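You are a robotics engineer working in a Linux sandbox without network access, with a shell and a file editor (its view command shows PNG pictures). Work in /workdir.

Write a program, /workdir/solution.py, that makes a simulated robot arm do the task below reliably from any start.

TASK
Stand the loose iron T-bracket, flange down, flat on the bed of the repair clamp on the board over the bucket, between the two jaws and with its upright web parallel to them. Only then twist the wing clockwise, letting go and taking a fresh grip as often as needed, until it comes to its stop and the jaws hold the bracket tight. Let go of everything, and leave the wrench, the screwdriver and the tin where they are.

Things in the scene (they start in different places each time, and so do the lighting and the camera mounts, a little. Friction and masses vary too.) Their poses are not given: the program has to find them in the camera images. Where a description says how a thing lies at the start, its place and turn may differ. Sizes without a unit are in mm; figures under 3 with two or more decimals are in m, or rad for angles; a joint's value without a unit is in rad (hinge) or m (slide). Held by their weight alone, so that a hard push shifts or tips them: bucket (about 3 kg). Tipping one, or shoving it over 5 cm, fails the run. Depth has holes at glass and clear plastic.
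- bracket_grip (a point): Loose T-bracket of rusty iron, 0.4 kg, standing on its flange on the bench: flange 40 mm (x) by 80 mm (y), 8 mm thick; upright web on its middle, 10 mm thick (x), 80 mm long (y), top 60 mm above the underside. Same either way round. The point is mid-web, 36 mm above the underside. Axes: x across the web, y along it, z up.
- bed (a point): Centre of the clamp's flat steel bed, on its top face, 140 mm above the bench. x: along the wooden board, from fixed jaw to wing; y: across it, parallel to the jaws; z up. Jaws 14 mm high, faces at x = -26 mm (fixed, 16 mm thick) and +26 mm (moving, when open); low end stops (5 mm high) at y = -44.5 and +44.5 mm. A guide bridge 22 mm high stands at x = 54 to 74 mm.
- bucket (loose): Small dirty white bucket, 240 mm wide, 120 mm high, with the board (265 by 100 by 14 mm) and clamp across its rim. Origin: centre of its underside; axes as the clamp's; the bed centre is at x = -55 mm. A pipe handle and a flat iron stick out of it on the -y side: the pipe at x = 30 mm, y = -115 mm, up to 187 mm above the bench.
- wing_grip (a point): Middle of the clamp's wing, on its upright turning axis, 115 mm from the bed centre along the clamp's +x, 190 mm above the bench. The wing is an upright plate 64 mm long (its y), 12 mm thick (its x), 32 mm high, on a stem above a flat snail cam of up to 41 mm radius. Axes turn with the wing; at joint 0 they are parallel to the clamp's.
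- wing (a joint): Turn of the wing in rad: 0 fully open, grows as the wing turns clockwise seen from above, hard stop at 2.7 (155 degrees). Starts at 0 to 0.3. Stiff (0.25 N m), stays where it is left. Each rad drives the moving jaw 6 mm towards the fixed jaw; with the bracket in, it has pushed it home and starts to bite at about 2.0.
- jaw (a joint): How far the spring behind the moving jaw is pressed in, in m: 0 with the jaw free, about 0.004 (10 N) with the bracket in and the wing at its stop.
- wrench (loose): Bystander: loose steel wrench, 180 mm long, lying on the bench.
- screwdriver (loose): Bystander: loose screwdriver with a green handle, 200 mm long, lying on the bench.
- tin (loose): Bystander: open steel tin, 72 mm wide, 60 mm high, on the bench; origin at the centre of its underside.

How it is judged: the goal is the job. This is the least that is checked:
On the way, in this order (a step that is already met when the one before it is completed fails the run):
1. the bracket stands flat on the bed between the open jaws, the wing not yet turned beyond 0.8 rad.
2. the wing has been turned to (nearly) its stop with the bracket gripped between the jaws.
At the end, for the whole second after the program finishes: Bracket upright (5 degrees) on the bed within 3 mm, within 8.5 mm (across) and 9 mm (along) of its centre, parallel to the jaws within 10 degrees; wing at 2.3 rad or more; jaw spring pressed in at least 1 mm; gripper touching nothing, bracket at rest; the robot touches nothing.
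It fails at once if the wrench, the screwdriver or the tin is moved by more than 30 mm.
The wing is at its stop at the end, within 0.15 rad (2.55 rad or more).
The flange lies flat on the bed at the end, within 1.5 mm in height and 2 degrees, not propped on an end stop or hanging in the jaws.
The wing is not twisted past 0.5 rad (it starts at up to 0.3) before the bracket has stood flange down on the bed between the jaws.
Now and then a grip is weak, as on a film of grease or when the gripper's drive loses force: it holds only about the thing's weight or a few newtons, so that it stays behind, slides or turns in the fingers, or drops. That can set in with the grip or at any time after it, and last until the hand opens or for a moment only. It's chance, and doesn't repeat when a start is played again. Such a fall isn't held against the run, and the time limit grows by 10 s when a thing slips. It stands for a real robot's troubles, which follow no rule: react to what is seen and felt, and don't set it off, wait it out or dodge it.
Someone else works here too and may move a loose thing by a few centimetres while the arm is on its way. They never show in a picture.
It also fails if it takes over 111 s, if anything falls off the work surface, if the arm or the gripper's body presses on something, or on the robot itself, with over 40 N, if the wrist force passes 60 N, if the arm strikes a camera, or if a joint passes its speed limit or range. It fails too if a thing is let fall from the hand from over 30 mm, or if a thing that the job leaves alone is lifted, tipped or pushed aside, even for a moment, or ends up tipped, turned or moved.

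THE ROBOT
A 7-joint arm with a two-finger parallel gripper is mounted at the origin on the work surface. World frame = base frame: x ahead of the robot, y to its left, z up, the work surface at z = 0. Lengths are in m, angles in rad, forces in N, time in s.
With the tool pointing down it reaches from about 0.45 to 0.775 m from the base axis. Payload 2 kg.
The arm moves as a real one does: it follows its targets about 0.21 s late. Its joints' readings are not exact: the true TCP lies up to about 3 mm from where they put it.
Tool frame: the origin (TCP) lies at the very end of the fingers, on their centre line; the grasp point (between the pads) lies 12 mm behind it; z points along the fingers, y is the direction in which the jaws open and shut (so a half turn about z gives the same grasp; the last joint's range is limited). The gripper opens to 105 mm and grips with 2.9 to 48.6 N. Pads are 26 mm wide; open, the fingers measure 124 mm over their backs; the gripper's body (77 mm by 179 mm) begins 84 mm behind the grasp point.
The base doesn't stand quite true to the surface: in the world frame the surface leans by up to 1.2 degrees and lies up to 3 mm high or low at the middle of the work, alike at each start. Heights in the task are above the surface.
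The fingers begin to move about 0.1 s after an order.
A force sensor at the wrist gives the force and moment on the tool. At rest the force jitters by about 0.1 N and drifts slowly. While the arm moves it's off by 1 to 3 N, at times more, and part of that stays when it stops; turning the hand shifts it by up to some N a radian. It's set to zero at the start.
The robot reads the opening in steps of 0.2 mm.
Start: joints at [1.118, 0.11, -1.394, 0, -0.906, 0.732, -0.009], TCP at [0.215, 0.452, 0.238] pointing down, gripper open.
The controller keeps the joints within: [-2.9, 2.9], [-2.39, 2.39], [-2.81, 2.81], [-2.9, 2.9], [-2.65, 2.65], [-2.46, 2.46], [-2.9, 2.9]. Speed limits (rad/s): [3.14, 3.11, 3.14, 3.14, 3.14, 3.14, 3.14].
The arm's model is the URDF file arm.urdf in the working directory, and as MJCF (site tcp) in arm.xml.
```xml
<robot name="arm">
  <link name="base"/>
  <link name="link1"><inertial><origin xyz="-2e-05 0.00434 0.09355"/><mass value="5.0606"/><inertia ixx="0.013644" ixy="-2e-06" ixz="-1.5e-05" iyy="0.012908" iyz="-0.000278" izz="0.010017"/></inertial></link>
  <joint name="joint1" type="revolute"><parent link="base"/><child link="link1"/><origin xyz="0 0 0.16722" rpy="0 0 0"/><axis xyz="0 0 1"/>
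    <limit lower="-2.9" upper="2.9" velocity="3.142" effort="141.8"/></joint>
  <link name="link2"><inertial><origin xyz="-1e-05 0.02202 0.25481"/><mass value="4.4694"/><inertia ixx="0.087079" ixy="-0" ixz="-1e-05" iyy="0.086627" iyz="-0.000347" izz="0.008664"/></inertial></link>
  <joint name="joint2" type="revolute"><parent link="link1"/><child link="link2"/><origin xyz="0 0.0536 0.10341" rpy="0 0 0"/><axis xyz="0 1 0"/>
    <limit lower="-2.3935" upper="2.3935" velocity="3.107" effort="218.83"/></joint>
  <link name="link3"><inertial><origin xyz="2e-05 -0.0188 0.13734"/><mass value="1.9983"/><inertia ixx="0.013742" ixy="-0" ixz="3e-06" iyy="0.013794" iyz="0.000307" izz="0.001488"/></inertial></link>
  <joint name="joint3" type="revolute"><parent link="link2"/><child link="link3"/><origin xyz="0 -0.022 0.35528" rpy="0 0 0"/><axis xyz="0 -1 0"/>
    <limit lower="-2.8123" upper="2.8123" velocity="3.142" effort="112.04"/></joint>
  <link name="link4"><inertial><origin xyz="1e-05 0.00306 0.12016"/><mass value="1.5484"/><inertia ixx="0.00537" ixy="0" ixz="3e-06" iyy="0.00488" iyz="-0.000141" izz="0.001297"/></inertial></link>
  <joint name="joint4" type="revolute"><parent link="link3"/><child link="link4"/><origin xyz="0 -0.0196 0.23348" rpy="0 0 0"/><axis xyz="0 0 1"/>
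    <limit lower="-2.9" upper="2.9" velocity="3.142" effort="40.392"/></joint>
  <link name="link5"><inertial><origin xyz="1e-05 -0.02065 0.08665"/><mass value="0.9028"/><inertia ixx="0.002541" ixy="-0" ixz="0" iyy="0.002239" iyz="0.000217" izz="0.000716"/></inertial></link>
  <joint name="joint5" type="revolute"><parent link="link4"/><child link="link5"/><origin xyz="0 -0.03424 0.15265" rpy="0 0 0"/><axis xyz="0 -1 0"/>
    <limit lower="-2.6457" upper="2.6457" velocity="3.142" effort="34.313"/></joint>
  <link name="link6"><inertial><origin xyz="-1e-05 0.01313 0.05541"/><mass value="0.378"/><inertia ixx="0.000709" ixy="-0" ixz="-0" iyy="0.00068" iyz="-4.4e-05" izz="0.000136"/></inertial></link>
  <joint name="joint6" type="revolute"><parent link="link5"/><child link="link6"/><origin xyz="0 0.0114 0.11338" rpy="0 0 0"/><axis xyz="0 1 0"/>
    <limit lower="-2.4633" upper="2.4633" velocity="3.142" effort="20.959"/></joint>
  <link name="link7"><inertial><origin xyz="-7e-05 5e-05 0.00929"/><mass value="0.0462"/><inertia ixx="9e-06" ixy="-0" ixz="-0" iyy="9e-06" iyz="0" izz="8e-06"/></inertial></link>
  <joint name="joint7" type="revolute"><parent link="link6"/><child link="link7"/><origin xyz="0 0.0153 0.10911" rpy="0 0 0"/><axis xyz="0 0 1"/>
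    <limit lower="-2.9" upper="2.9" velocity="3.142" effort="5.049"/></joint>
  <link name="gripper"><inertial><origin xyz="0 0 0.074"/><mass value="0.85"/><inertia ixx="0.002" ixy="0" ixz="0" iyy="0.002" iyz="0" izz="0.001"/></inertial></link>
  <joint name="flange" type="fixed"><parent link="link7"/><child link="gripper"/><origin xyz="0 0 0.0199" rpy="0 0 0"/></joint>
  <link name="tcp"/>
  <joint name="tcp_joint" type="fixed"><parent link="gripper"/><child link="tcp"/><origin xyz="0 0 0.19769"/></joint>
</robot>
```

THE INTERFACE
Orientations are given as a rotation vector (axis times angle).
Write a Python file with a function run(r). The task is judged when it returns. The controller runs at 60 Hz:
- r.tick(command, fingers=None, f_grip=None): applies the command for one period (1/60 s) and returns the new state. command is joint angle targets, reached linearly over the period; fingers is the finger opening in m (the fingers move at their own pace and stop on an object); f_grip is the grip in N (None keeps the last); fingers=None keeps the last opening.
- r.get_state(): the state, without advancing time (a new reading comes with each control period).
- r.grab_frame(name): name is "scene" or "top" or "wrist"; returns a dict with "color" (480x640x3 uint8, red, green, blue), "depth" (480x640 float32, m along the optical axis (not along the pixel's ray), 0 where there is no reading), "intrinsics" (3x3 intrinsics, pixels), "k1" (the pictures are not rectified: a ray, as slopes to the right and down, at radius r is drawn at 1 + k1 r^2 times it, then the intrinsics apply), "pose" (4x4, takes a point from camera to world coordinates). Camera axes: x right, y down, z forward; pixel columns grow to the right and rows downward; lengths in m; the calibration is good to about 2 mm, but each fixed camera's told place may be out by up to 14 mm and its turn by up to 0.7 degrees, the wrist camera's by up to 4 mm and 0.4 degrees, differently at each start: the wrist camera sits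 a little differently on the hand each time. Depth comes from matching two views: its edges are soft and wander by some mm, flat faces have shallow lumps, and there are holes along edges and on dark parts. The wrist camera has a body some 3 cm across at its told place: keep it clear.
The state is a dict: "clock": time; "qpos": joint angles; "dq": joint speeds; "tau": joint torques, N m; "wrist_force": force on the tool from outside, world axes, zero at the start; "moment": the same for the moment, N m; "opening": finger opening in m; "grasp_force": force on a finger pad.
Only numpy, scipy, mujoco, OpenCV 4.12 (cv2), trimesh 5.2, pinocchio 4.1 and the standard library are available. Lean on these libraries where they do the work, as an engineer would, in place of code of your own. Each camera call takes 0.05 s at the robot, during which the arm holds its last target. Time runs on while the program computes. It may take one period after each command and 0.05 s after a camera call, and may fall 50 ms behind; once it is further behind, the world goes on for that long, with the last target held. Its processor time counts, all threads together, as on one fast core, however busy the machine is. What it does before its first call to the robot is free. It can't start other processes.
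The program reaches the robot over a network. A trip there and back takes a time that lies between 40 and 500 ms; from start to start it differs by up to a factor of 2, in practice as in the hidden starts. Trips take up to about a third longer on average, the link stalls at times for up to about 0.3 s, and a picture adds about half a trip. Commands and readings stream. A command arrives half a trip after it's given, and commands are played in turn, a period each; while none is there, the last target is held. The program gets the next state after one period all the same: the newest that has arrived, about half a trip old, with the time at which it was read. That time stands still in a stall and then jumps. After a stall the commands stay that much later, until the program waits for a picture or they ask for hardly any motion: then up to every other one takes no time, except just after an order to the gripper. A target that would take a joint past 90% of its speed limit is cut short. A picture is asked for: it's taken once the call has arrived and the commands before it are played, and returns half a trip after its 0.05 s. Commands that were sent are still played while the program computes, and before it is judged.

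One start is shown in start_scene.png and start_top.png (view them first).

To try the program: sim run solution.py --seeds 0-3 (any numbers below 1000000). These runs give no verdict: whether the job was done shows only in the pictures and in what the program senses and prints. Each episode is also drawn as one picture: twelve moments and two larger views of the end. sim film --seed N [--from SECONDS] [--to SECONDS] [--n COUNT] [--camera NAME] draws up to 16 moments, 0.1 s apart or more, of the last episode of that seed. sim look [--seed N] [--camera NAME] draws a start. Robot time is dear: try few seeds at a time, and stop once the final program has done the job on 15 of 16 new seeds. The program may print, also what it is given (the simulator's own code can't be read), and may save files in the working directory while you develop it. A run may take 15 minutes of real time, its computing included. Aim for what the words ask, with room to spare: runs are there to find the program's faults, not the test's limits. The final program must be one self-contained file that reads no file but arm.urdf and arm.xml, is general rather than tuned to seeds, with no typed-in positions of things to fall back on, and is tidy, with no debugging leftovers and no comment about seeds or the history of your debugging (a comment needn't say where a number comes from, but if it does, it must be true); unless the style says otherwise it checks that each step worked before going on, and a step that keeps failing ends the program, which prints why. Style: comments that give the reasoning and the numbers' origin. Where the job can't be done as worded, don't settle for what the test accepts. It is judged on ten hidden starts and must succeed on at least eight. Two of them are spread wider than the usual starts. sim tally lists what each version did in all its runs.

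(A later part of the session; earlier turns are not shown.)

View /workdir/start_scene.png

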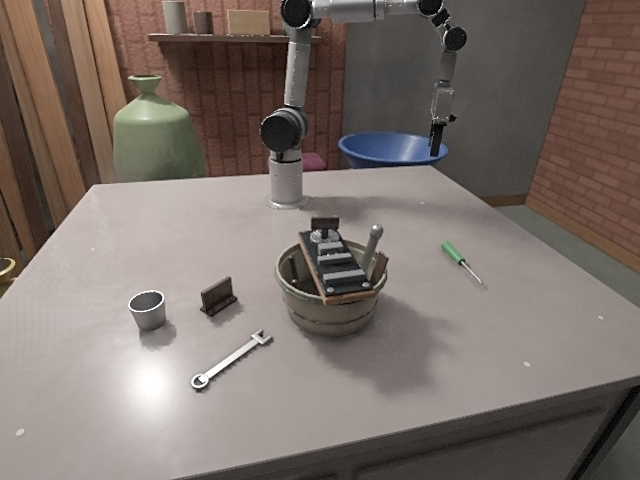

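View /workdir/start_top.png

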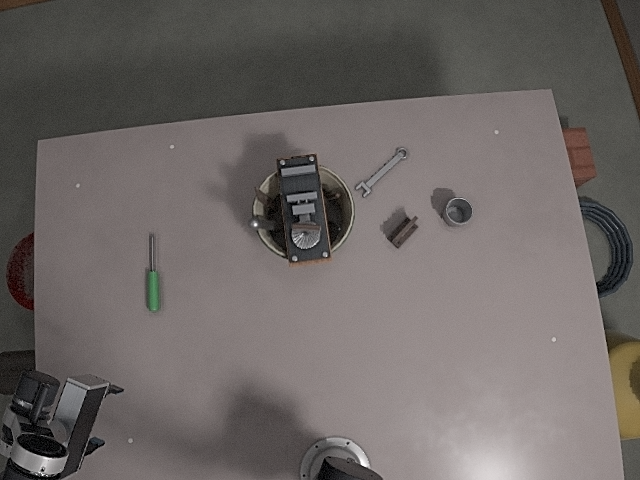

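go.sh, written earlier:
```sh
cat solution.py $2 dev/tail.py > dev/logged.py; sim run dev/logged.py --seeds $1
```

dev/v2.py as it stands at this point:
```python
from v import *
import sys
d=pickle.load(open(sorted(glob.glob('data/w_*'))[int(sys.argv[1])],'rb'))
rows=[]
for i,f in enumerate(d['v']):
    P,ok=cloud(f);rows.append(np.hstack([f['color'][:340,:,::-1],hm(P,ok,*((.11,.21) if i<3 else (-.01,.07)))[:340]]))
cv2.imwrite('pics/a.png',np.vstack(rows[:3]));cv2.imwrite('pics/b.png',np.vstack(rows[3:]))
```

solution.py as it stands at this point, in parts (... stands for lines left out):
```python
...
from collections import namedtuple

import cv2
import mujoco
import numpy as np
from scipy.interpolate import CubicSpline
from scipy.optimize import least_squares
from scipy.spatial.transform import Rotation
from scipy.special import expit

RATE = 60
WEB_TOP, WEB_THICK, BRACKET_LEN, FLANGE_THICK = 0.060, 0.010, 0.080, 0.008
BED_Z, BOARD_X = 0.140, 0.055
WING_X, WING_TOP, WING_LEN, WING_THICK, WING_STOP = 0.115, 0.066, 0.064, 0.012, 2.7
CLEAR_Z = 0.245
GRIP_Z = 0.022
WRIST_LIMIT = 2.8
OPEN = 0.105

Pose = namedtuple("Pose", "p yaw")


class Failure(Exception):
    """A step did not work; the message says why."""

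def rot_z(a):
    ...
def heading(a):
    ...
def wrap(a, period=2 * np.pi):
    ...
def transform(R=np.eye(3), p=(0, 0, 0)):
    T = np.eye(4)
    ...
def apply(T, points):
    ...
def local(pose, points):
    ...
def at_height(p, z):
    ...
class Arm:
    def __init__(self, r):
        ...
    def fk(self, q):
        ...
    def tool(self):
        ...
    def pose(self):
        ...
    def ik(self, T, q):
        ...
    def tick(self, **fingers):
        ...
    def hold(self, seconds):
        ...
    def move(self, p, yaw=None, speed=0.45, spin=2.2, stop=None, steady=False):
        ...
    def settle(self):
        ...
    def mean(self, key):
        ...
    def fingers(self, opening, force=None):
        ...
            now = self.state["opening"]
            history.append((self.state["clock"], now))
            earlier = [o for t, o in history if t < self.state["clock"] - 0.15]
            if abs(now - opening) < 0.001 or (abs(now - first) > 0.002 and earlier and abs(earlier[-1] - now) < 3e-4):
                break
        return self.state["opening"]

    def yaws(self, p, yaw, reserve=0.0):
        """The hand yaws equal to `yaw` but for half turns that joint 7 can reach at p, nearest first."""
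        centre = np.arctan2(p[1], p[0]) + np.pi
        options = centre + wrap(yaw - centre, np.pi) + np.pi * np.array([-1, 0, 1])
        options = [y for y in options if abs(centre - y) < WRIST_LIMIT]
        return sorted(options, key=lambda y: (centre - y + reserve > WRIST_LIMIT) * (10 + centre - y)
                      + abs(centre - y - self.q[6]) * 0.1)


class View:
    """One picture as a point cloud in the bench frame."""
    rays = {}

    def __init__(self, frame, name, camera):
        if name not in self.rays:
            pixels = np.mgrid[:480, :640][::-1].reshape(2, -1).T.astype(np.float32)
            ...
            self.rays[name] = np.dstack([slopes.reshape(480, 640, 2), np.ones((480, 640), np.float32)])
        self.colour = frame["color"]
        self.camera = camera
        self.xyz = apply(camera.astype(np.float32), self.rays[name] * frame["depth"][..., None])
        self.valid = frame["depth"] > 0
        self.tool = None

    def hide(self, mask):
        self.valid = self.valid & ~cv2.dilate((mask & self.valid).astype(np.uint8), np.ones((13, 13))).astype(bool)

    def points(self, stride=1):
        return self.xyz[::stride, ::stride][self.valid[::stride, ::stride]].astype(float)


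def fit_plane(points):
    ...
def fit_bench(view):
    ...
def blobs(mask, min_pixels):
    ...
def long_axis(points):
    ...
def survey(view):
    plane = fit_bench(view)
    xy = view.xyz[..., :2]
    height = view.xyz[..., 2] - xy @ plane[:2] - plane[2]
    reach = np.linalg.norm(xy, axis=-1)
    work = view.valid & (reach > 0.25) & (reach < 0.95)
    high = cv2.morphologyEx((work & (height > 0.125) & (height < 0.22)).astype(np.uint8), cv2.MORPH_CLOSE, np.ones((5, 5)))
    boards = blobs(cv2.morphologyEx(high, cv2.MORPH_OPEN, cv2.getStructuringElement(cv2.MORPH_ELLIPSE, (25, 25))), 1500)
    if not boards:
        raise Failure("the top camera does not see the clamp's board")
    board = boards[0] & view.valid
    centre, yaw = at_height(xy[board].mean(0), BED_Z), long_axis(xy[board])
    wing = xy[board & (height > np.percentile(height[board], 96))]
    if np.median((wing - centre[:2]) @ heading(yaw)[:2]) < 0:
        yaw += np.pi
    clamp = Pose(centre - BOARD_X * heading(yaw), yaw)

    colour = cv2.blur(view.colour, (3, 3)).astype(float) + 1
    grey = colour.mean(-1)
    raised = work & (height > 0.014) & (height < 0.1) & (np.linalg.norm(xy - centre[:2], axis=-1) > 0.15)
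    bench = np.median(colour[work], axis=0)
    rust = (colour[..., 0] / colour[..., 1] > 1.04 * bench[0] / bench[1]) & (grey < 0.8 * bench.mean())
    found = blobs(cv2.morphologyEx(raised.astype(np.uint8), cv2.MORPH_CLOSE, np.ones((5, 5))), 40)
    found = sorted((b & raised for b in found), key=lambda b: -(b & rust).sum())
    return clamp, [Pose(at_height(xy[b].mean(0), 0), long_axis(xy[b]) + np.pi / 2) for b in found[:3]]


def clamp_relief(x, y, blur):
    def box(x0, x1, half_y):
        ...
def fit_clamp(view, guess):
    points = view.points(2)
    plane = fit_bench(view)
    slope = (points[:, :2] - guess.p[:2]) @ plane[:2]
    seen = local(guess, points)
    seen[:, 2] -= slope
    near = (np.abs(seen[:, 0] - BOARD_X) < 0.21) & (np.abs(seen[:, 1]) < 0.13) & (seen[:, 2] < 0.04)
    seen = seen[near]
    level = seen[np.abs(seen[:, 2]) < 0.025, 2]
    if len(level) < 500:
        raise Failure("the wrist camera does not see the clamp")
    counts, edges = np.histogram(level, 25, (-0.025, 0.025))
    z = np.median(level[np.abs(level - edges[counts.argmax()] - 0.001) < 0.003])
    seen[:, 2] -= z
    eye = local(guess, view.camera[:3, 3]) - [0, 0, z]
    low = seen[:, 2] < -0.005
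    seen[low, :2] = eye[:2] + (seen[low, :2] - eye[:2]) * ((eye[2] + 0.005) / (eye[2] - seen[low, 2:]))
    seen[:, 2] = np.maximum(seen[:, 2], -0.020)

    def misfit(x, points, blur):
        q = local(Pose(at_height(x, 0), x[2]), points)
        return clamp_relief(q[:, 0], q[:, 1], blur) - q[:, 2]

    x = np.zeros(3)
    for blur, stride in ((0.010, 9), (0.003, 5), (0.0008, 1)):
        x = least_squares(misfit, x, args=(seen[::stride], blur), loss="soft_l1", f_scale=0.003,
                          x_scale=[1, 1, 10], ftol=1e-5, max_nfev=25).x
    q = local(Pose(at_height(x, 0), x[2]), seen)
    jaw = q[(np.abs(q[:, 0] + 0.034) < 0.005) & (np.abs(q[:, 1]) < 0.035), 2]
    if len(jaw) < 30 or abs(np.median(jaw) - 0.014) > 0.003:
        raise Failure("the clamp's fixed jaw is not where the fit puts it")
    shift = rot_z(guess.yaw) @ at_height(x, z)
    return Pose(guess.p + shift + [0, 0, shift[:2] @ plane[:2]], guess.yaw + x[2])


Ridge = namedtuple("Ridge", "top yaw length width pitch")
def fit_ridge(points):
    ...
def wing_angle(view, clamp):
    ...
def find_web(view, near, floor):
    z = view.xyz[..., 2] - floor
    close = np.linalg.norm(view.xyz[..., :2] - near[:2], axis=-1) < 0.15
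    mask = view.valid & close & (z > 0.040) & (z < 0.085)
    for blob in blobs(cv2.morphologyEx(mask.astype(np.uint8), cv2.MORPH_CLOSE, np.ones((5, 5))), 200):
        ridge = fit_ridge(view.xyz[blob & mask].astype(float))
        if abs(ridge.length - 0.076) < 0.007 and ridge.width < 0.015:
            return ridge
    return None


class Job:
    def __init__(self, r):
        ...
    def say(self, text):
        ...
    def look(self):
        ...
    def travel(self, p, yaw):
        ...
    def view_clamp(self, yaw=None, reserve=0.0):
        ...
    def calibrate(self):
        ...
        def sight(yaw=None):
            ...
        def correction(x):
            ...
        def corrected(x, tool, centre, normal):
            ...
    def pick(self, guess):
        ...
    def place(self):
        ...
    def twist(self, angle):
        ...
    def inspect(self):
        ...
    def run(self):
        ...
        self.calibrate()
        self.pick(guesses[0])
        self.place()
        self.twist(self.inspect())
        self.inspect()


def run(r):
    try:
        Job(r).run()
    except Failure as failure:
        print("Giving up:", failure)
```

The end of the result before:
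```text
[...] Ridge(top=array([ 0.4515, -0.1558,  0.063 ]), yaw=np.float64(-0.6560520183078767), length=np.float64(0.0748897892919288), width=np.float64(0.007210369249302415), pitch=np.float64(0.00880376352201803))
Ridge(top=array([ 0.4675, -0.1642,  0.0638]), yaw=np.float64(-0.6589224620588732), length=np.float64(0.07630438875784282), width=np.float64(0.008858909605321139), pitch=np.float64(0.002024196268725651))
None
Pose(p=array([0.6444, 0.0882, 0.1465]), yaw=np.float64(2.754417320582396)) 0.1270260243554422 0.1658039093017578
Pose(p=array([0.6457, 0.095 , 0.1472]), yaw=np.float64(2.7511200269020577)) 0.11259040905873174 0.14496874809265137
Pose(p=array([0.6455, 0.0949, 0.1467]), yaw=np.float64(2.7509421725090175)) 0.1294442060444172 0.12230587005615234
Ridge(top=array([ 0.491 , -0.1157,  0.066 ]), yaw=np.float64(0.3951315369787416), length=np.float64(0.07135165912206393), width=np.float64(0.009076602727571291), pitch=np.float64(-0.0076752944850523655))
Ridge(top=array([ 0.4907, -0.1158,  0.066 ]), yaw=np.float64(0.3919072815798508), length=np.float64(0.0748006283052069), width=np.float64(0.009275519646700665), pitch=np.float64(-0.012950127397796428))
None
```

```bash
cd /workdir; bash dev/go.sh 0-2
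```

```text
seed 0: ran (50.03 s, 0.42 s of it while the program computed)
  peaks (forces smoothed over 0.04 s; joint_speed as a share of its limit): {'wrist_N': 10.28, 'joint_speed': 0.7}
  printed:
     11.0 s  wrist camera is out by [-3.2  1.7] mm, [ 0.35 -0.1 ] degrees
     11.0 s  normal [-0.0143  0.008   0.9999] centre [0.5941 0.1124 0.1466] clamp yaw 2.75
     13.0 s  Ridge(top=array([ 0.4902, -0.1179,  0.0591]), yaw=np.float64(0.39159723616848763), length=np.float64(0.07417985754263182), width=np.float64(0.0073910428448316235), pitch=np.float64(0.008279254325944263))
     14.7 s  Ridge(top=array([ 0.4895, -0.1163,  0.059 ]), yaw=np.float64(0.3922840288648748), length=np.float64(0.07419937100963486), width=np.float64(0.00919733417374655), pitch=np.float64(-0.0006348288453119303))
     18.4 s  0.009966000000000001
     20.7 s  [ 0.3364 -0.0198 -3.2236]
     23.0 s  [-0.0002 -0.     -0.0006] 0.0006662313415715104
     28.4 s  True
     30.5 s  [0.     0.     0.0189] 12.792101030096127
     32.7 s  Pose(p=array([0.6448, 0.0911, 0.1395]), yaw=np.float64(2.755869551240389)) wing 0.131
     32.7 s  [0.0005 0.0002 0.0598] 0.002 (np.float64(0.07430640438694414), np.float64(0.009833920440736025), np.float64(0.002867138632983468))
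     36.9 s  0.011929
     44.2 s  False
     45.6 s  2.799999889999474
     47.9 s  Pose(p=array([0.6396, 0.0807, 0.1396]), yaw=np.float64(2.6564046191619597)) wing 2.684
     47.9 s  [-0.0055  0.0014  0.0599] -0.003 (np.float64(0.07465521383313847), np.float64(0.009533677428842889), np.float64(0.00314290859702569))
    data/log_15040473512.pkl
seed 1: ran (48.23 s, 0.4 s of it while the program computed)
  peaks (forces smoothed over 0.04 s; joint_speed as a share of its limit): {'wrist_N': 10.29, 'joint_speed': 0.71}
  printed:
     10.1 s  wrist camera is out by [-2.8 -2.2] mm, [ 0.13 -0.12] degrees
     10.1 s  normal [-0.0144  0.0074  1.    ] centre [0.5691 0.2039 0.146 ] clamp yaw -2.78
     13.2 s  Ridge(top=array([ 0.4739, -0.334 ,  0.0593]), yaw=np.float64(0.7956476997024269), length=np.float64(0.07480366410584291), width=np.float64(0.00840960877555104), pitch=np.float64(-0.006595719250693762))
     14.7 s  Ridge(top=array([ 0.4749, -0.3347,  0.0588]), yaw=np.float64(0.8105009044724145), length=np.float64(0.07524954911680568), width=np.float64(0.008878612488485468), pitch=np.float64(-0.0027497995352396875))
     18.0 s  0.009966000000000001
     19.9 s  [ 0.0151 -0.2449 -4.7062]
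     23.6 s  [ 0.     -0.0008 -0.0008] 0.0015213339018824712
     28.3 s  True
     30.4 s  [ 0.     -0.      0.0196] 14.256918183934054
     32.4 s  Pose(p=array([0.6206, 0.2227, 0.1392]), yaw=np.float64(-2.7886252539668894)) wing 0.082
     32.4 s  [ 0.0007 -0.001   0.0596] 0.009 (np.float64(0.07452149107419445), np.float64(0.010484999305043114), np.float64(0.004285533899456936))
     35.6 s  0.011929
     42.4 s  True
     44.2 s  2.7602407960093123
     46.3 s  Pose(p=array([0.621 , 0.2178, 0.1394]), yaw=np.float64(-2.8380199374247677)) wing 2.690
     46.3 s  [-0.0052  0.0014  0.0597] -0.006 (np.float64(0.07452090962307062), np.float64(0.010060274848633387), np.float64(0.0013100406475163825))
    data/log_15039732313.pkl
seed 2: ran (50.44 s, 0.35 s of it while the program computed)
  peaks (forces smoothed over 0.04 s; joint_speed as a share of its limit): {'wrist_N': 13.27, 'joint_speed': 0.71}; upsets: ['bracket was moved 19 mm at 14.3 s']
  printed:
     10.5 s  wrist camera is out by [-4.1  1.2] mm, [-0.14 -0.03] degrees
     10.5 s  normal [-0.0144  0.0076  1.    ] centre [0.4483 0.1706 0.1422] clamp yaw 2.81
     12.8 s  Ridge(top=array([ 0.4519, -0.1513,  0.0583]), yaw=np.float64(-0.655801775166922), length=np.float64(0.07483933310248811), width=np.float64(0.0077275844981768505), pitch=np.float64(0.003677701782484396))
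     14.5 s  Ridge(top=array([ 0.4683, -0.1595,  0.0587]), yaw=np.float64(-0.6594146560568832), length=np.float64(0.0762957432459519), width=np.float64(0.009579397038691652), pitch=np.float64(-0.0017582152415080798))
     15.7 s  Ridge(top=array([ 0.468 , -0.1598,  0.0587]), yaw=np.float64(-0.6590903336319797), length=np.float64(0.07558051296172097), width=np.float64(0.009391714968299086), pitch=np.float64(-0.00167822699777801))
     19.6 s  0.009966000000000001
     21.9 s  [ 0.1718 -0.5924 -3.6885]
     24.5 s  [ 0.0002 -0.0002 -0.0012] -0.0031912301160348377
     29.4 s  True
     31.5 s  [0.     0.     0.0201] 16.70169925488375
     33.7 s  Pose(p=array([0.5004, 0.1527, 0.139 ]), yaw=np.float64(2.8045573580422696)) wing 0.042
     33.7 s  [ 0.0008 -0.0007  0.0599] 0.006 (np.float64(0.07561866873016418), np.float64(0.010070649042909318), np.float64(0.0029170253173551115))
     37.5 s  0.011929
     44.1 s  True
     46.1 s  2.6383129944794366
     48.3 s  Pose(p=array([0.4993, 0.1528, 0.1391]), yaw=np.float64(2.7874353023794214)) wing 2.624
     48.3 s  [-0.0056  0.0018  0.0601] -0.003 (np.float64(0.07483084496224426), np.float64(0.00986935680601492), np.float64(-0.001670598363386072))
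    data/log_15040933051.pkl
seed 0 drawn, picture: /workdir/pics/film_12_0.png
seed 1 drawn, picture: /workdir/pics/film_12_1.png
seed 2 drawn, picture: /workdir/pics/film_12_2.png
3 run
```

```bash
cd /workdir; cat > dev/plot.py <<'E'
import sys,pickle,numpy as np,cv2
sys.path.insert(0,'.')
def plot(series,t,W=1500,H=150):
    ims=[]
    for name,Y in series:
        Y=np.array(Y).reshape(len(t),-1);im=np.full((H,W,3),255,np.uint8);lo,hi=Y.min(),Y.max()+1e-9
        X=(t-t[0])/(t[-1]-t[0])*(W-1)
        for s in range(int(t[0])+1,int(t[-1])+1):
            x=int((s-t[0])/(t[-1]-t[0])*(W-1));cv2.line(im,(x,0),(x,H),(225,)*3);cv2.putText(im,str(s),(x,H-3),0,.35,(90,)*3)
        for k in range(Y.shape[1]): cv2.polylines(im,[np.c_[X,(hi-Y[:,k])/(hi-lo)*(H-10)+5].astype(np.int32)],False,[(0,0,255),(0,150,0),(255,0,0)][k])
        cv2.putText(im,f'{name} {lo:.3f}..{hi:.3f}',(5,15),0,.5,(0,0,0));im[-1]=0;ims.append(im)
    return np.vstack(ims)
out=[]
t0,t1=float(sys.argv[1]),float(sys.argv[2])
import mujoco
m=mujoco.MjModel.from_xml_path('arm.xml');d=mujoco.MjData(m)
def z(q): d.qpos[:]=q;mujoco.mj_kinematics(m,d);return d.site_xpos[0,2]
for n in sys.argv[3:]:
    T,F=pickle.load(open(n,'rb'));T=[x for x in T if t0<x[2]['clock']<t1];t=np.array([x[2]['clock'] for x in T]);g=lambda k:np.array([x[2][k] for x in T])
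    out.append(plot([('F',g('wrist_force')),('Mz,-tau7',np.c_[g('moment')[:,2],g('tau')[:,6]]),('open',np.minimum(g('opening'),.016)),('grasp',g('grasp_force')),('q7',np.c_[[x[0][6] for x in T],g('qpos')[:,6]]),('z',[[z(x[0]),z(x[2]['qpos'])] for x in T])],t,H=140 if len(sys.argv)<5 else 100))
cv2.imwrite('pics/a.png',np.vstack(out))
E
python dev/plot.py 16 50 data/log_15040473512.pkl data/log_15040933051.pkl
cat > dev/fr.py <<'E'
import sys,pickle,numpy as np,cv2
T,F=pickle.load(open(sys.argv[1],'rb'));print(len(F),[round(T[min(f[1],len(T)-1)][2]['clock'],1) for f in F])
ims=[]
for i in map(int,sys.argv[2:]):
    f=F[i][2];d=f['depth'];h=cv2.applyColorMap(np.clip((d-.12)/.2*255,0,255).astype(np.uint8),cv2.COLORMAP_TURBO);h[d==0]=0
    ims.append(np.hstack([f['color'][:340,:,::-1],h[:340]]))
cv2.imwrite('pics/b.png',np.vstack(ims))
E
python dev/fr.py data/log_15040473512.pkl 8 10 11 12
```

View /workdir/pics/a.png

View /workdir/pics/b.png

View /workdir/pics/film_12_0.png

```text
13 [1.0, 1.0, 4.3, 7.9, 11.6, 13.5, 15.2, 17.4, 19.3, 20.6, 23.7, 33.3, 47.9]
```

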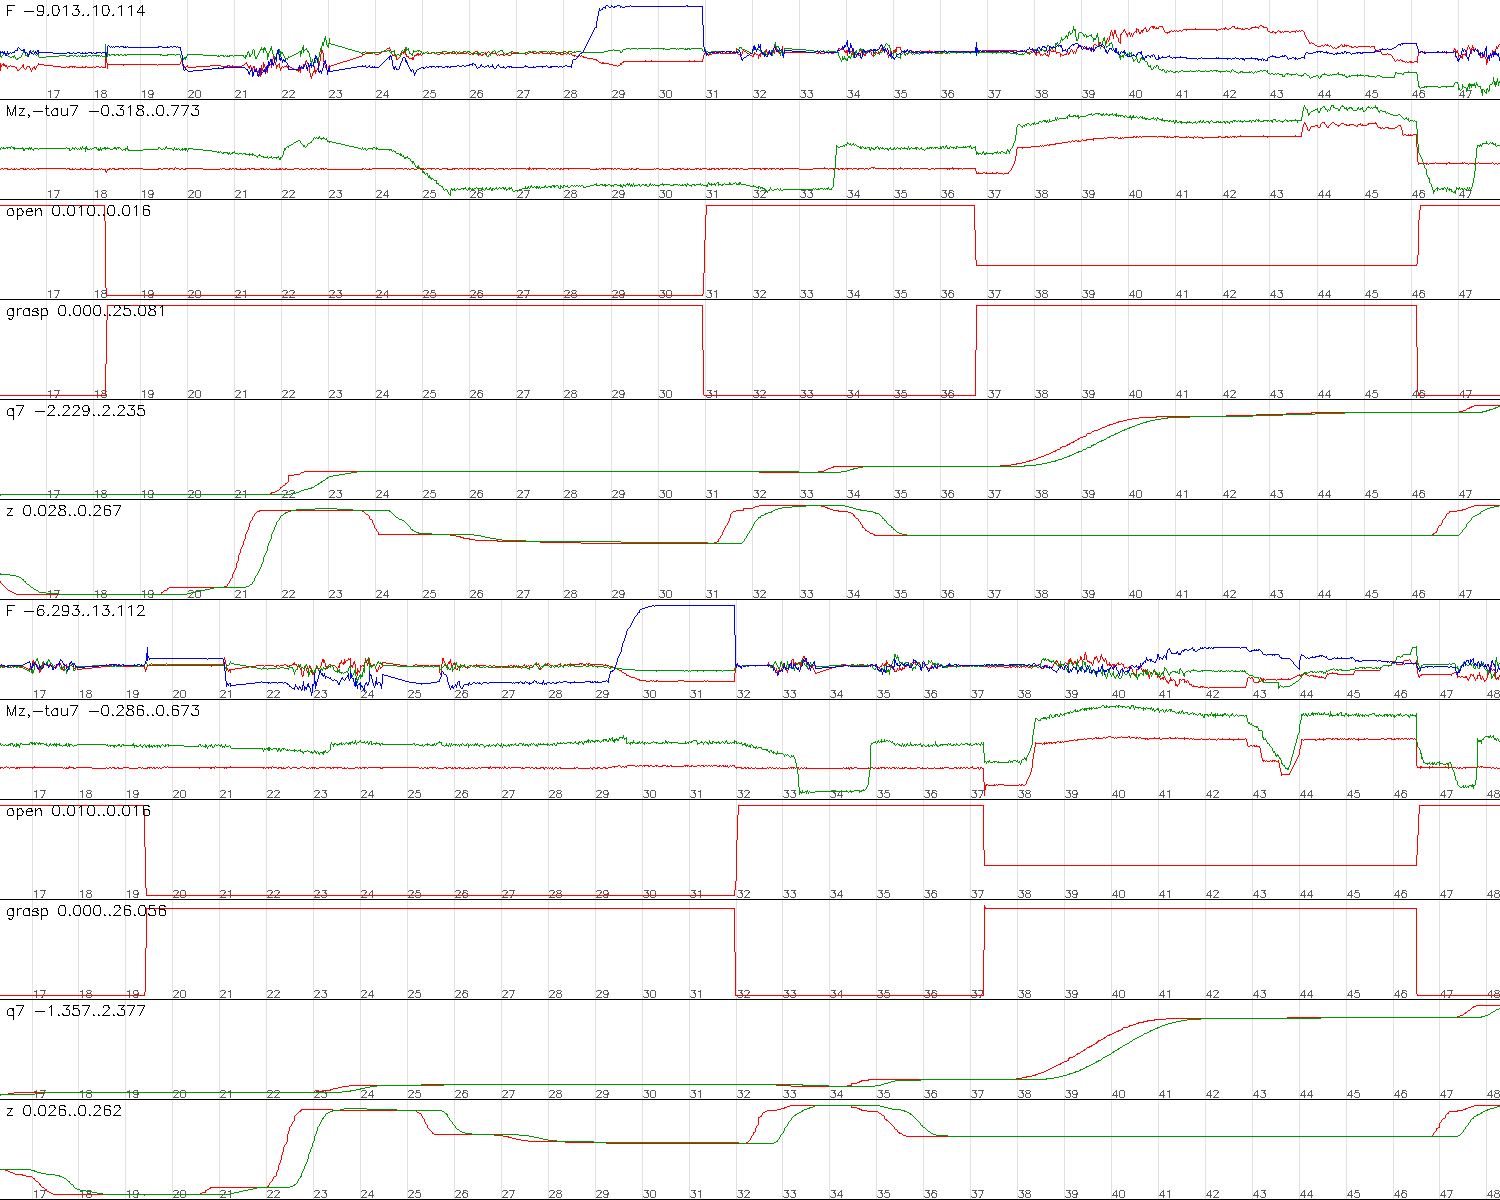

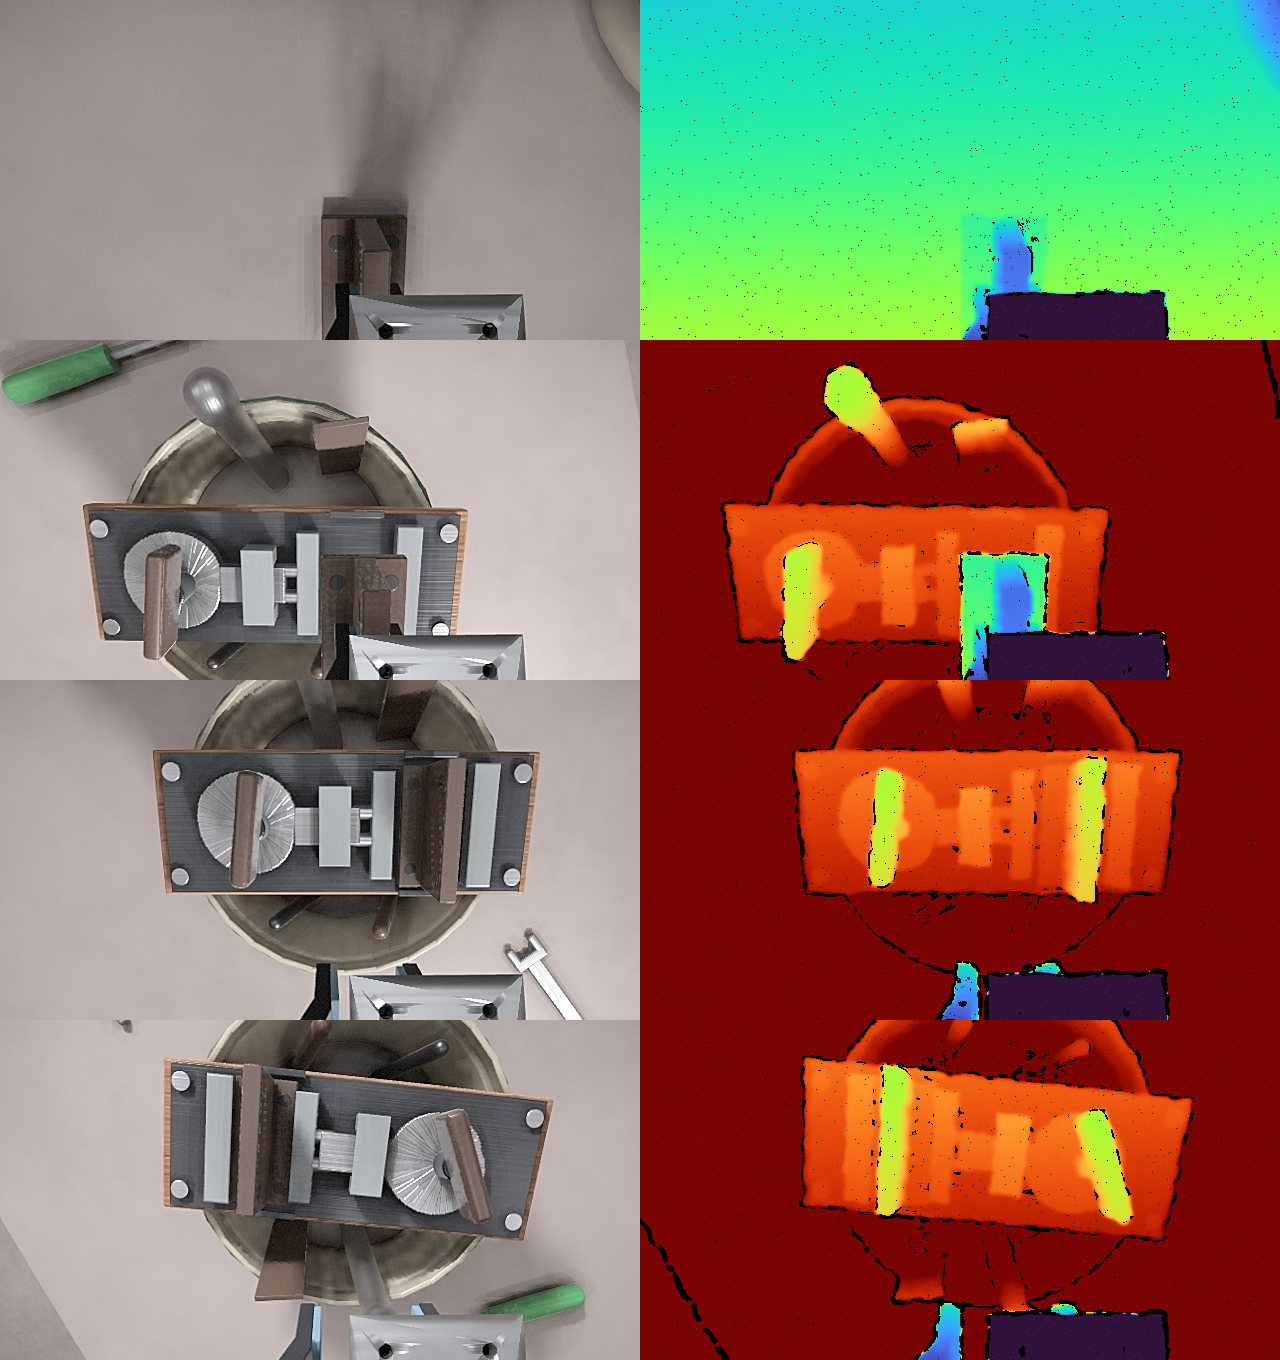

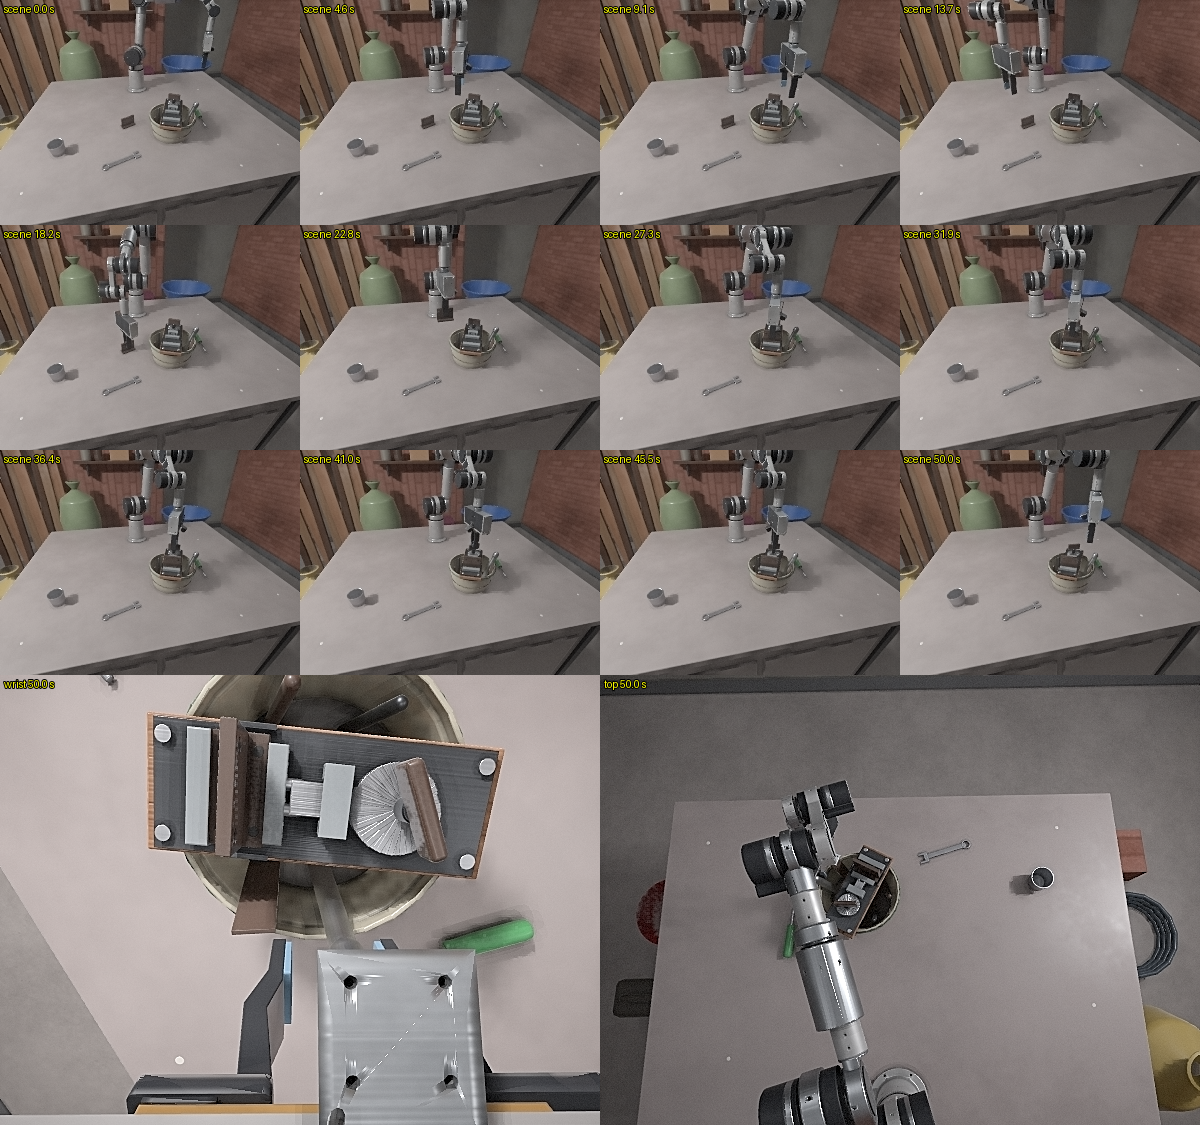

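```bash
cd /workdir; python - <<'E'
s=open('solution.py').read()
a=s.index('    def yaws(self');b=s.index('class View')
s=s[:a]+'''    def choose_yaw(self, p, yaw, offset=0.0, reserve=0.0):
        """Of the yaws a half turn apart, the best for working at p and at `offset` along the hand's x."""
        def cost(y):
            places = (p, p + offset * heading(y))
            q7 = np.array([np.arctan2(t[1], t[0]) + np.pi - y for t in places])
            over = max(0, np.abs(q7).max() - WRIST_LIMIT) + max(0, np.hypot(*places[1][:2]) - max(REACH, np.hypot(*p[:2])))
            return 1e4 * over + 100 * max(0, q7[0] + reserve - WRIST_LIMIT) + abs(q7[0] - self.q[6])
        return min(yaw % np.pi + np.pi * np.arange(-1, 3), key=cost)

    def spare_turn(self):
        return WRIST_LIMIT - self.q[6]


'''+s[b:]
s=s.replace("OPEN = 0.105\n","REACH = 0.76\nGRIP_FORCE = 20\nWING_FORCE = 30\n")
s=s.replace("""    jaw = q[(np.abs(q[:, 0] + 0.034) < 0.005) & (np.abs(q[:, 1]) < 0.035), 2]
    if len(jaw) < 30 or abs(np.median(jaw) - 0.014) > 0.003:
        raise Failure("the clamp's fixed jaw is not where the fit puts it")
""","""    parts = [q[(np.abs(q[:, 0] - cx) < 0.005) & (np.abs(q[:, 1]) < half_y), 2] - top
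             for cx, half_y, top in ((-0.034, 0.036, 0.014), (0.064, 0.020, 0.022))]
    if not any(len(part) > 40 and np.mean(np.abs(part) < 0.003) > 0.7 for part in parts):
        return None
""").replace("""        raise Failure("the wrist camera does not see the clamp")""","        return None")
s=s.replace("raised = work & (height > 0.014) & (height < 0.1) & (np.linalg.norm(xy - centre[:2], axis=-1) > 0.15)",
"""bucket = cv2.dilate(high, np.ones((13, 13))).astype(bool) | (np.linalg.norm(xy - centre[:2], axis=-1) < 0.135)
    raised = work & (height > 0.014) & (height < 0.1) & ~bucket""")
a=s.index('class Job')
s=s[:a]+'''Hold = namedtuple("Hold", "depth shift pitch")


def fit_hold(view):
    """How the bracket sits in the hand, or None if it is not there."""
    q = apply(np.linalg.inv(view.tool), view.points())
    q = q[(np.abs(q[:, 0] + 0.04) < 0.04) & (np.abs(q[:, 2] - 0.01) < 0.05)]
    flange = q[np.abs(np.abs(q[:, 1]) - 0.014) < 0.003]
    inner = flange[np.abs(flange[:, 0] + 0.027) < 0.007]
    if len(inner) < 40:
        return None
    z = np.median(inner[:, 2])
    slope = theilslopes(inner[::3, 2], inner[::3, 0]).slope
    z -= slope * np.median(inner[:, 0])
    on_flange = np.abs(flange[:, 2] - z - slope * flange[:, 0]) < 0.003
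    if on_flange.sum() < 40:
        return None
    return Hold(z + FLANGE_THICK, np.percentile(flange[on_flange, 0], 1) + 0.039, np.arctan(slope))


class Job:
    def __init__(self, r):
        self.r = r
        self.arm = Arm(r)
        self.mount = np.linalg.inv(self.arm.fk(self.arm.q)) @ r.grab_frame("wrist")["pose"]
        self.correction = np.eye(4)
        self.clamp = None
        self.bucket_points = np.zeros((0, 3))
        self.bracket = None

    def say(self, text):
        print(f"{self.arm.state['clock']:5.1f} s  {text}")

    def look(self):
        self.arm.hold(0.35)
        frame = self.r.grab_frame("wrist")
        tool = np.linalg.inv(self.arm.bench) @ frame["pose"] @ np.linalg.inv(self.mount)
        view = View(frame, "wrist", tool @ self.correction @ self.mount)
        view.tool = tool
        view.hide_hand(0.022, 0.1, 0.006)
        return view

    def survey(self):
        frame = self.r.grab_frame("top")
        return survey(View(frame, "top", np.linalg.inv(self.arm.bench) @ frame["pose"]))

    def travel(self, p, yaw, stop=None):
        arm = self.arm
        if arm.pose.p[2] < CLEAR_Z - 0.01 and arm.move(at_height(arm.pose.p, CLEAR_Z), stop=stop):
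            return True
        return arm.move(p, yaw, stop=stop)

    def refit_clamp(self, view):
        """Update the clamp's pose from a view; returns how far it is from where it was thought to be."""
        clamp = fit_clamp(view, self.clamp)
        if clamp is None:
            return None
        moved = np.linalg.norm(clamp.p - self.clamp.p) + 0.1 * abs(clamp.yaw - self.clamp.yaw)
        self.clamp = clamp
        return moved

    def view_clamp(self, yaw=None, reserve=0.0):
        for _ in range(3):
            centre = self.clamp.p + BOARD_X * heading(self.clamp.yaw)
            if yaw is None:
                yaw = self.arm.choose_yaw(centre, self.clamp.yaw + np.pi / 2, 0.07, reserve)
            self.travel(at_height(centre + 0.07 * heading(yaw), 0.26), yaw)
            view = self.look()
            moved = self.refit_clamp(view)
            if moved is not None and moved < 0.03:
                return view
        raise Failure("the wrist camera does not find the clamp")

    def calibrate(self):
        arm = self.arm

        def sight(yaw=None):
            view = self.view_clamp(yaw, WING_STOP)
            a, b, _ = fit_bench(view)
            q = local(self.clamp, view.points(4))
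            q = q[(q[:, 2] > -0.04) & (np.hypot(q[:, 0] - BOARD_X, q[:, 1]) < 0.17)]
            self.bucket_points = np.vstack([self.bucket_points, q])
            return view.tool, self.clamp.p + BOARD_X * heading(self.clamp.yaw), np.array([-a, -b, 1])

        sights = [sight()]
        yaws = [arm.pose.yaw]
        yaws.append(yaws[0] + np.sign(arm.q[6]) * min(np.pi, abs(arm.q[6]) + WRIST_LIMIT - 0.35))
        for i in range(1, 6):
            sights.append(sight(yaws[i % 2]))
            if i > 1 and np.linalg.norm(sights[-1][1] - sights[-3][1]) < 0.002:
                break
        else:
            raise Failure("the clamp is not seen in the same place twice")

        def correction(x):
            return transform(Rotation.from_rotvec([x[0], x[1], 0]).as_matrix(), [x[2], x[3], 0])

        def corrected(x, tool, centre, normal):
            T = tool @ correction(x) @ np.linalg.inv(tool)
            return np.r_[apply(T, centre), T[:3, :3] @ normal]

        x = least_squares(lambda x: corrected(x, *sights[-1]) - corrected(x, *sights[-2]), np.zeros(4), gtol=1e-12).x
        self.say(f"wrist camera is out by {(x[2:] * 1000).round(1)} mm, {np.degrees(x[:2]).round(2)} degrees")
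        if np.linalg.norm(x[2:]) > 0.012:
            raise Failure("the wrist camera's calibration is implausible")
        self.correction = correction(x)
        centre, normal = np.split(corrected(x, *sights[-1]), 2)
        R = Rotation.from_rotvec(np.cross([0, 0, 1], normal)).as_matrix()
        arm.bench = transform(R, centre - R @ at_height(centre, BED_Z))
        self.clamp = Pose(at_height(centre, BED_Z) - BOARD_X * heading(self.clamp.yaw), self.clamp.yaw)

    def lowest_safe(self, p, yaw):
        """The lowest TCP height at p at which the gripper's body and the camera clear the bucket."""
        q = local(Pose(at_height(p, 0), yaw), self.clamp.p + self.bucket_points @ rot_z(self.clamp.yaw).T)
        body = (np.abs(q[:, 0]) < 0.047) & (np.abs(q[:, 1]) < 0.098)
        camera = (np.abs(q[:, 0] + 0.06) < 0.05) & (np.abs(q[:, 1]) < 0.05)
        return max(q[body, 2].max(initial=0) - 0.088, q[camera, 2].max(initial=0) - 0.150)

    def view_place(self, place):
        yaw = self.arm.choose_yaw(place.p, place.yaw + np.pi / 2, 0.07)
        self.travel(at_height(place.p + 0.07 * heading(yaw), max(CLEAR_Z, place.p[2] + 0.12)), yaw)
        return self.look()

    def locate(self, guesses):
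        for guess in guesses:
            web = find_web(self.view_place(guess), guess.p, guess.p[2])
            if web:
                return web
        return None

    def holding(self, state):
        return state["opening"] > WEB_THICK - 0.003

    def pick(self, web):
        arm = self.arm
        arm.tick(fingers=0.05)
        for _ in range(4):
            yaw = arm.choose_yaw(web.top, web.yaw + np.pi / 2, 0.055)
            p = web.top + 0.055 * heading(yaw)
            arm.move(at_height(p, max(p[2] + 0.03, self.lowest_safe(p, yaw))), yaw)
            old, web = web, find_web(self.look(), web.top, web.top[2] - WEB_TOP)
            if web is None:
                raise Failure("lost sight of the bracket")
            if np.linalg.norm(old.top - web.top) < 0.008:
                break
        self.bracket = Pose(web.top - [0, 0, WEB_TOP], web.yaw)
        yaw = arm.choose_yaw(web.top, web.yaw + np.pi / 2)
        grip = at_height(web.top, max(self.bracket.p[2] + GRIP_Z, self.lowest_safe(web.top, yaw)))
        if grip[2] > web.top[2] - 0.012:
            raise Failure("the bracket stands too close to the bucket")
        arm.move(web.top + [0, 0, 0.015], yaw)
        arm.move(grip, speed=0.1)
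        arm.settle()
        empty = arm.mean("wrist_force")[2]
        opening = arm.fingers(0, GRIP_FORCE)
        if abs(opening - WEB_THICK) > 0.002:
            arm.fingers(0.05)
            raise Failure(f"the fingers closed to {opening * 1000:.1f} mm, not on the web")
        arm.move(grip + [0, 0, 0.015], speed=0.1)
        hold = fit_hold(self.look())
        weight = empty - arm.mean("wrist_force")[2]
        self.say(f"lifted {weight:.1f} N, {hold} {arm.state['grasp_force']:.1f}")
        depth = grip[2] - self.bracket.p[2]
        if (hold is None or abs(hold.depth - depth) > 0.003 or abs(hold.pitch) > 0.1
                or arm.state["grasp_force"] < 0.6 * GRIP_FORCE):
            arm.move(grip + [0, 0, 0.002], speed=0.03)
            arm.hold(0.2)
            arm.fingers(0.05)
            raise Failure("the grip on the bracket is weak")
        return hold

    def place(self, hold):
        arm = self.arm
        lost = lambda s: not self.holding(s)
        yaw = arm.choose_yaw(self.clamp.p, self.clamp.yaw + np.pi / 2)
        self.travel(at_height(self.clamp.p, CLEAR_Z + hold.depth - GRIP_Z), yaw, lost)
        for i in range(4):
            view = None if lost(arm.state) else self.look()
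            hold = view and fit_hold(view)
            self.say(hold)
            if lost(arm.state):
                break
            view.hide_hand(0.06, 0.025, hold.depth + 0.01 if hold else 0.06)
            moved = self.refit_clamp(view)
            self.say(moved)
            hold = hold or Hold(0.05, 0, 0)
            yaw = arm.choose_yaw(self.clamp.p, self.clamp.yaw + np.pi / 2)
            seat = self.clamp.p - hold.shift * heading(yaw) + [0, 0, hold.depth + 0.04 * abs(hold.pitch)]
            if i > 0 and (moved or 0) < 0.003:
                break
            if (moved or 0) > 0.008:
                arm.move(at_height(seat, arm.pose.p[2]), yaw)
            arm.move(seat + [0, 0, 0.018], yaw)
        if lost(arm.state):
            self.bracket = Pose(at_height(arm.pose.p, 0), arm.pose.yaw - np.pi / 2)
            arm.tick(fingers=0.05)
            raise Failure("the bracket dropped from the hand")
        self.bracket = self.clamp
        free = arm.mean("wrist_force")[2]
        touch = lambda s: s["wrist_force"][2] - free > 3 or lost(s)
        touched = (arm.move(seat + [0, 0, 0.007], yaw, speed=0.03, stop=touch)
                   or arm.move(seat + [0, 0, 0.002], speed=0.006, stop=touch, steady=True)
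                   or arm.move(seat - [0, 0, 0.008], speed=0.003, stop=touch, steady=True))
        arm.hold(0.2)
        self.say(f"{touched} {local(self.clamp, arm.pose.p)} {arm.mean('wrist_force')[2] - free}")
        arm.fingers(0.026)

    def inspect(self, reserve=0.0):
        view = self.view_clamp(reserve=reserve)
        web = find_web(view, self.clamp.p, self.clamp.p[2])
        angle = wing_angle(view, self.clamp)
        seated = False
        if web:
            x, y, z = local(self.clamp, web.top)
            skew = wrap(web.yaw - self.clamp.yaw, np.pi)
            self.say(f"bracket at x {x * 1000:.1f}, y {y * 1000:.1f}, z {(z - WEB_TOP) * 1000:.1f} mm, "
                     f"skew {skew:.3f}, pitch {web.pitch:.3f}; wing at {angle:.3f} rad {self.clamp}")
            seated = abs(x) < 0.009 and abs(y) < 0.006 and abs(z - WEB_TOP) < 0.0018 and abs(skew) < 0.15 and abs(web.pitch) < 0.03
        return web, seated, angle

    def seat_bracket(self, guesses):
        web = None
        for _ in range(5):
            try:
                web = web or self.locate(guesses)
                if web is None:
                    raise Failure("the bracket is not to be found")
                self.place(self.pick(web))
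                web, seated, angle = self.inspect()
                if seated:
                    return angle
                self.say("the bracket is not seated")
            except Failure as failure:
                self.say(failure)
                web = None
            guesses = [self.bracket] if self.bracket else guesses
        raise Failure("the bracket could not be stood on the bed")

    def twist(self, angle):
        arm = self.arm
        arm.tick(fingers=0.06)
        for _ in range(3):
            axis = self.clamp.p + WING_X * heading(self.clamp.yaw)
            yaw = arm.choose_yaw(axis, self.clamp.yaw - angle + np.pi / 2, reserve=WING_STOP + 0.1 - angle)
            self.travel(at_height(axis, CLEAR_Z), yaw)
            clamp = fit_clamp(self.look(), self.clamp)
            self.say(clamp and local(self.clamp, clamp.p))
            if clamp is None or np.linalg.norm(clamp.p - self.clamp.p) < 0.005:
                break
            self.clamp = clamp
        p = axis + [0, 0, WING_TOP - 0.026]
        arm.move(p, speed=0.15)
        arm.hold(0.2)
        opening = arm.fingers(0, WING_FORCE)
        start = arm.q[6]
        end = min(WING_STOP + 0.05, angle + arm.spare_turn())
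        running = []
        force = arm.state["wrist_force"]

        def trouble(state):
            return state["opening"] > WING_THICK + 0.003 or np.linalg.norm(state["wrist_force"] - force) > 30

        def at_stop(state):
            now = angle + state["qpos"][6] - start
            if WING_STOP - 0.4 < now < WING_STOP - 0.06:
                running.append(state["moment"][2])
            limit = np.percentile(running, 90) + 0.06 if running else 0.45
            return trouble(state) or (now > WING_STOP - 0.06 and state["moment"][2] > limit)

        if abs(opening - WING_THICK) < 0.003:
            stopped = (arm.move(p, yaw - max(0, end - 0.085 - angle), spin=1.2, stop=at_stop)
                       or arm.move(p, yaw - (end - angle), spin=0.025, steady=True, stop=at_stop))
            self.say(f"stopped {stopped} {angle + yaw - arm.pose.yaw:.3f} {trouble(arm.state)}")
        arm.fingers(0.08)

    def run(self):
        self.clamp, guesses = self.survey()
        self.calibrate()
        angle = self.seat_bracket(guesses)
        for _ in range(4):
            self.twist(angle)
            web, seated, angle = self.inspect()
            if angle > WING_STOP - 0.05:
                break
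        else:
            raise Failure("the wing does not reach its stop")
        if not seated:
            raise Failure("the bracket did not stay flat")
        self.say("done")
'''+s[s.index('\n\ndef run(r)'):]
s=s.replace('''    def hide(self, mask):
''','''    def hide_hand(self, half_x, half_y, depth):
        q = apply(np.linalg.inv(self.tool).astype(np.float32), self.xyz)
        mask = (q[..., 2] < -0.075) | ((q[..., 2] < depth) & (np.abs(q[..., 0]) < half_x) & (np.abs(q[..., 1]) < half_y))
''').replace("from scipy.special import expit\n","from scipy.special import expit\nfrom scipy.stats import theilslopes\n")
s=s.replace("view.hide_hand(0.022, 0.1, 0.006)","view.hide_hand(0.016, 0.1, 0.004)")
open('solution.py','w').write(s)
E
cat > dev/off2.py <<'E'
import sys;sys.path.insert(0,'.')
from solution import *
import pickle,glob,time
np.set_printoptions(precision=4,suppress=True,linewidth=160)
def mk(F):
    n,_,f,j=F;tool=np.linalg.inv(j['bench'])@f['pose']@np.linalg.inv(j['mount']);v=View(f,'wrist',tool@j['corr']@j['mount']);v.tool=tool;v.hide_hand(.016,.1,.004);return v
if __name__=='__main__':
  for p in sorted(glob.glob('data/log*')):
    T,F=pickle.load(open(p,'rb'))
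    for k in (-5,-4,-3): print(fit_hold(mk(F[k])))
    if '0933' in p:
        a=Arm.__new__(Arm);a.model=mujoco.MjModel.from_xml_path('arm.xml');a.data=mujoco.MjData(a.model)
        for t in T[::4]:
            if 13<t[2]['clock']<14.8: print(t[2]['clock'],a.fk(t[2]['qpos'])[:3,3]-[.452,-.151,.036])
E
python dev/off2.py
```

```text
Hold(depth=np.float64(0.021888335941797656), shift=np.float64(-0.0010984695220481872), pitch=np.float64(-0.008977972474546795))
Hold(depth=np.float64(0.022068174707767986), shift=np.float64(-0.0006418003693024268), pitch=np.float64(-0.0041103793290095236))
Hold(depth=np.float64(0.021709473975448527), shift=np.float64(-0.0003930562120674566), pitch=np.float64(-0.014488530426069306))
Hold(depth=np.float64(0.02121059651179308), shift=np.float64(-0.0010618033298428406), pitch=np.float64(-0.02335157385185635))
Hold(depth=np.float64(0.021976539938664257), shift=np.float64(-0.00026187936849467186), pitch=np.float64(0.0030913209441898563))
Hold(depth=np.float64(0.021548564986553716), shift=np.float64(0.00010359946275311643), pitch=np.float64(-0.013583960485222544))
Hold(depth=np.float64(0.021801230603145927), shift=np.float64(-0.0014540719547111308), pitch=np.float64(-0.006163177350528262))
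Hold(depth=np.float64(0.02204849659631063), shift=np.float64(-0.0009138231680194814), pitch=np.float64(0.004441853607837712))
Hold(depth=np.float64(0.02217724900673425), shift=np.float64(-0.0012759501228429004), pitch=np.float64(0.006650598580246457))
13.4417 [-0.035  -0.0538  0.2137]
13.4917 [-0.035  -0.0538  0.2137]
13.5417 [-0.035  -0.0539  0.2137]
13.6417 [-0.035  -0.054   0.2137]
13.6917 [-0.035  -0.054   0.2137]
13.7667 [-0.035  -0.054   0.2137]
13.8333 [-0.0349 -0.054   0.2137]
13.9 [-0.0349 -0.0541  0.2136]
13.9583 [-0.0349 -0.0541  0.2134]
14.0417 [-0.0311 -0.056   0.2113]
14.0917 [-0.0302 -0.0564  0.206 ]
14.1667 [-0.0302 -0.0564  0.1919]
14.2 [-0.0302 -0.0564  0.1837]
14.2583 [-0.03   -0.0564  0.1671]
14.3333 [-0.0299 -0.0554  0.1431]
14.4 [-0.03   -0.054   0.1218]
14.4917 [-0.0304 -0.0521  0.0959]
```

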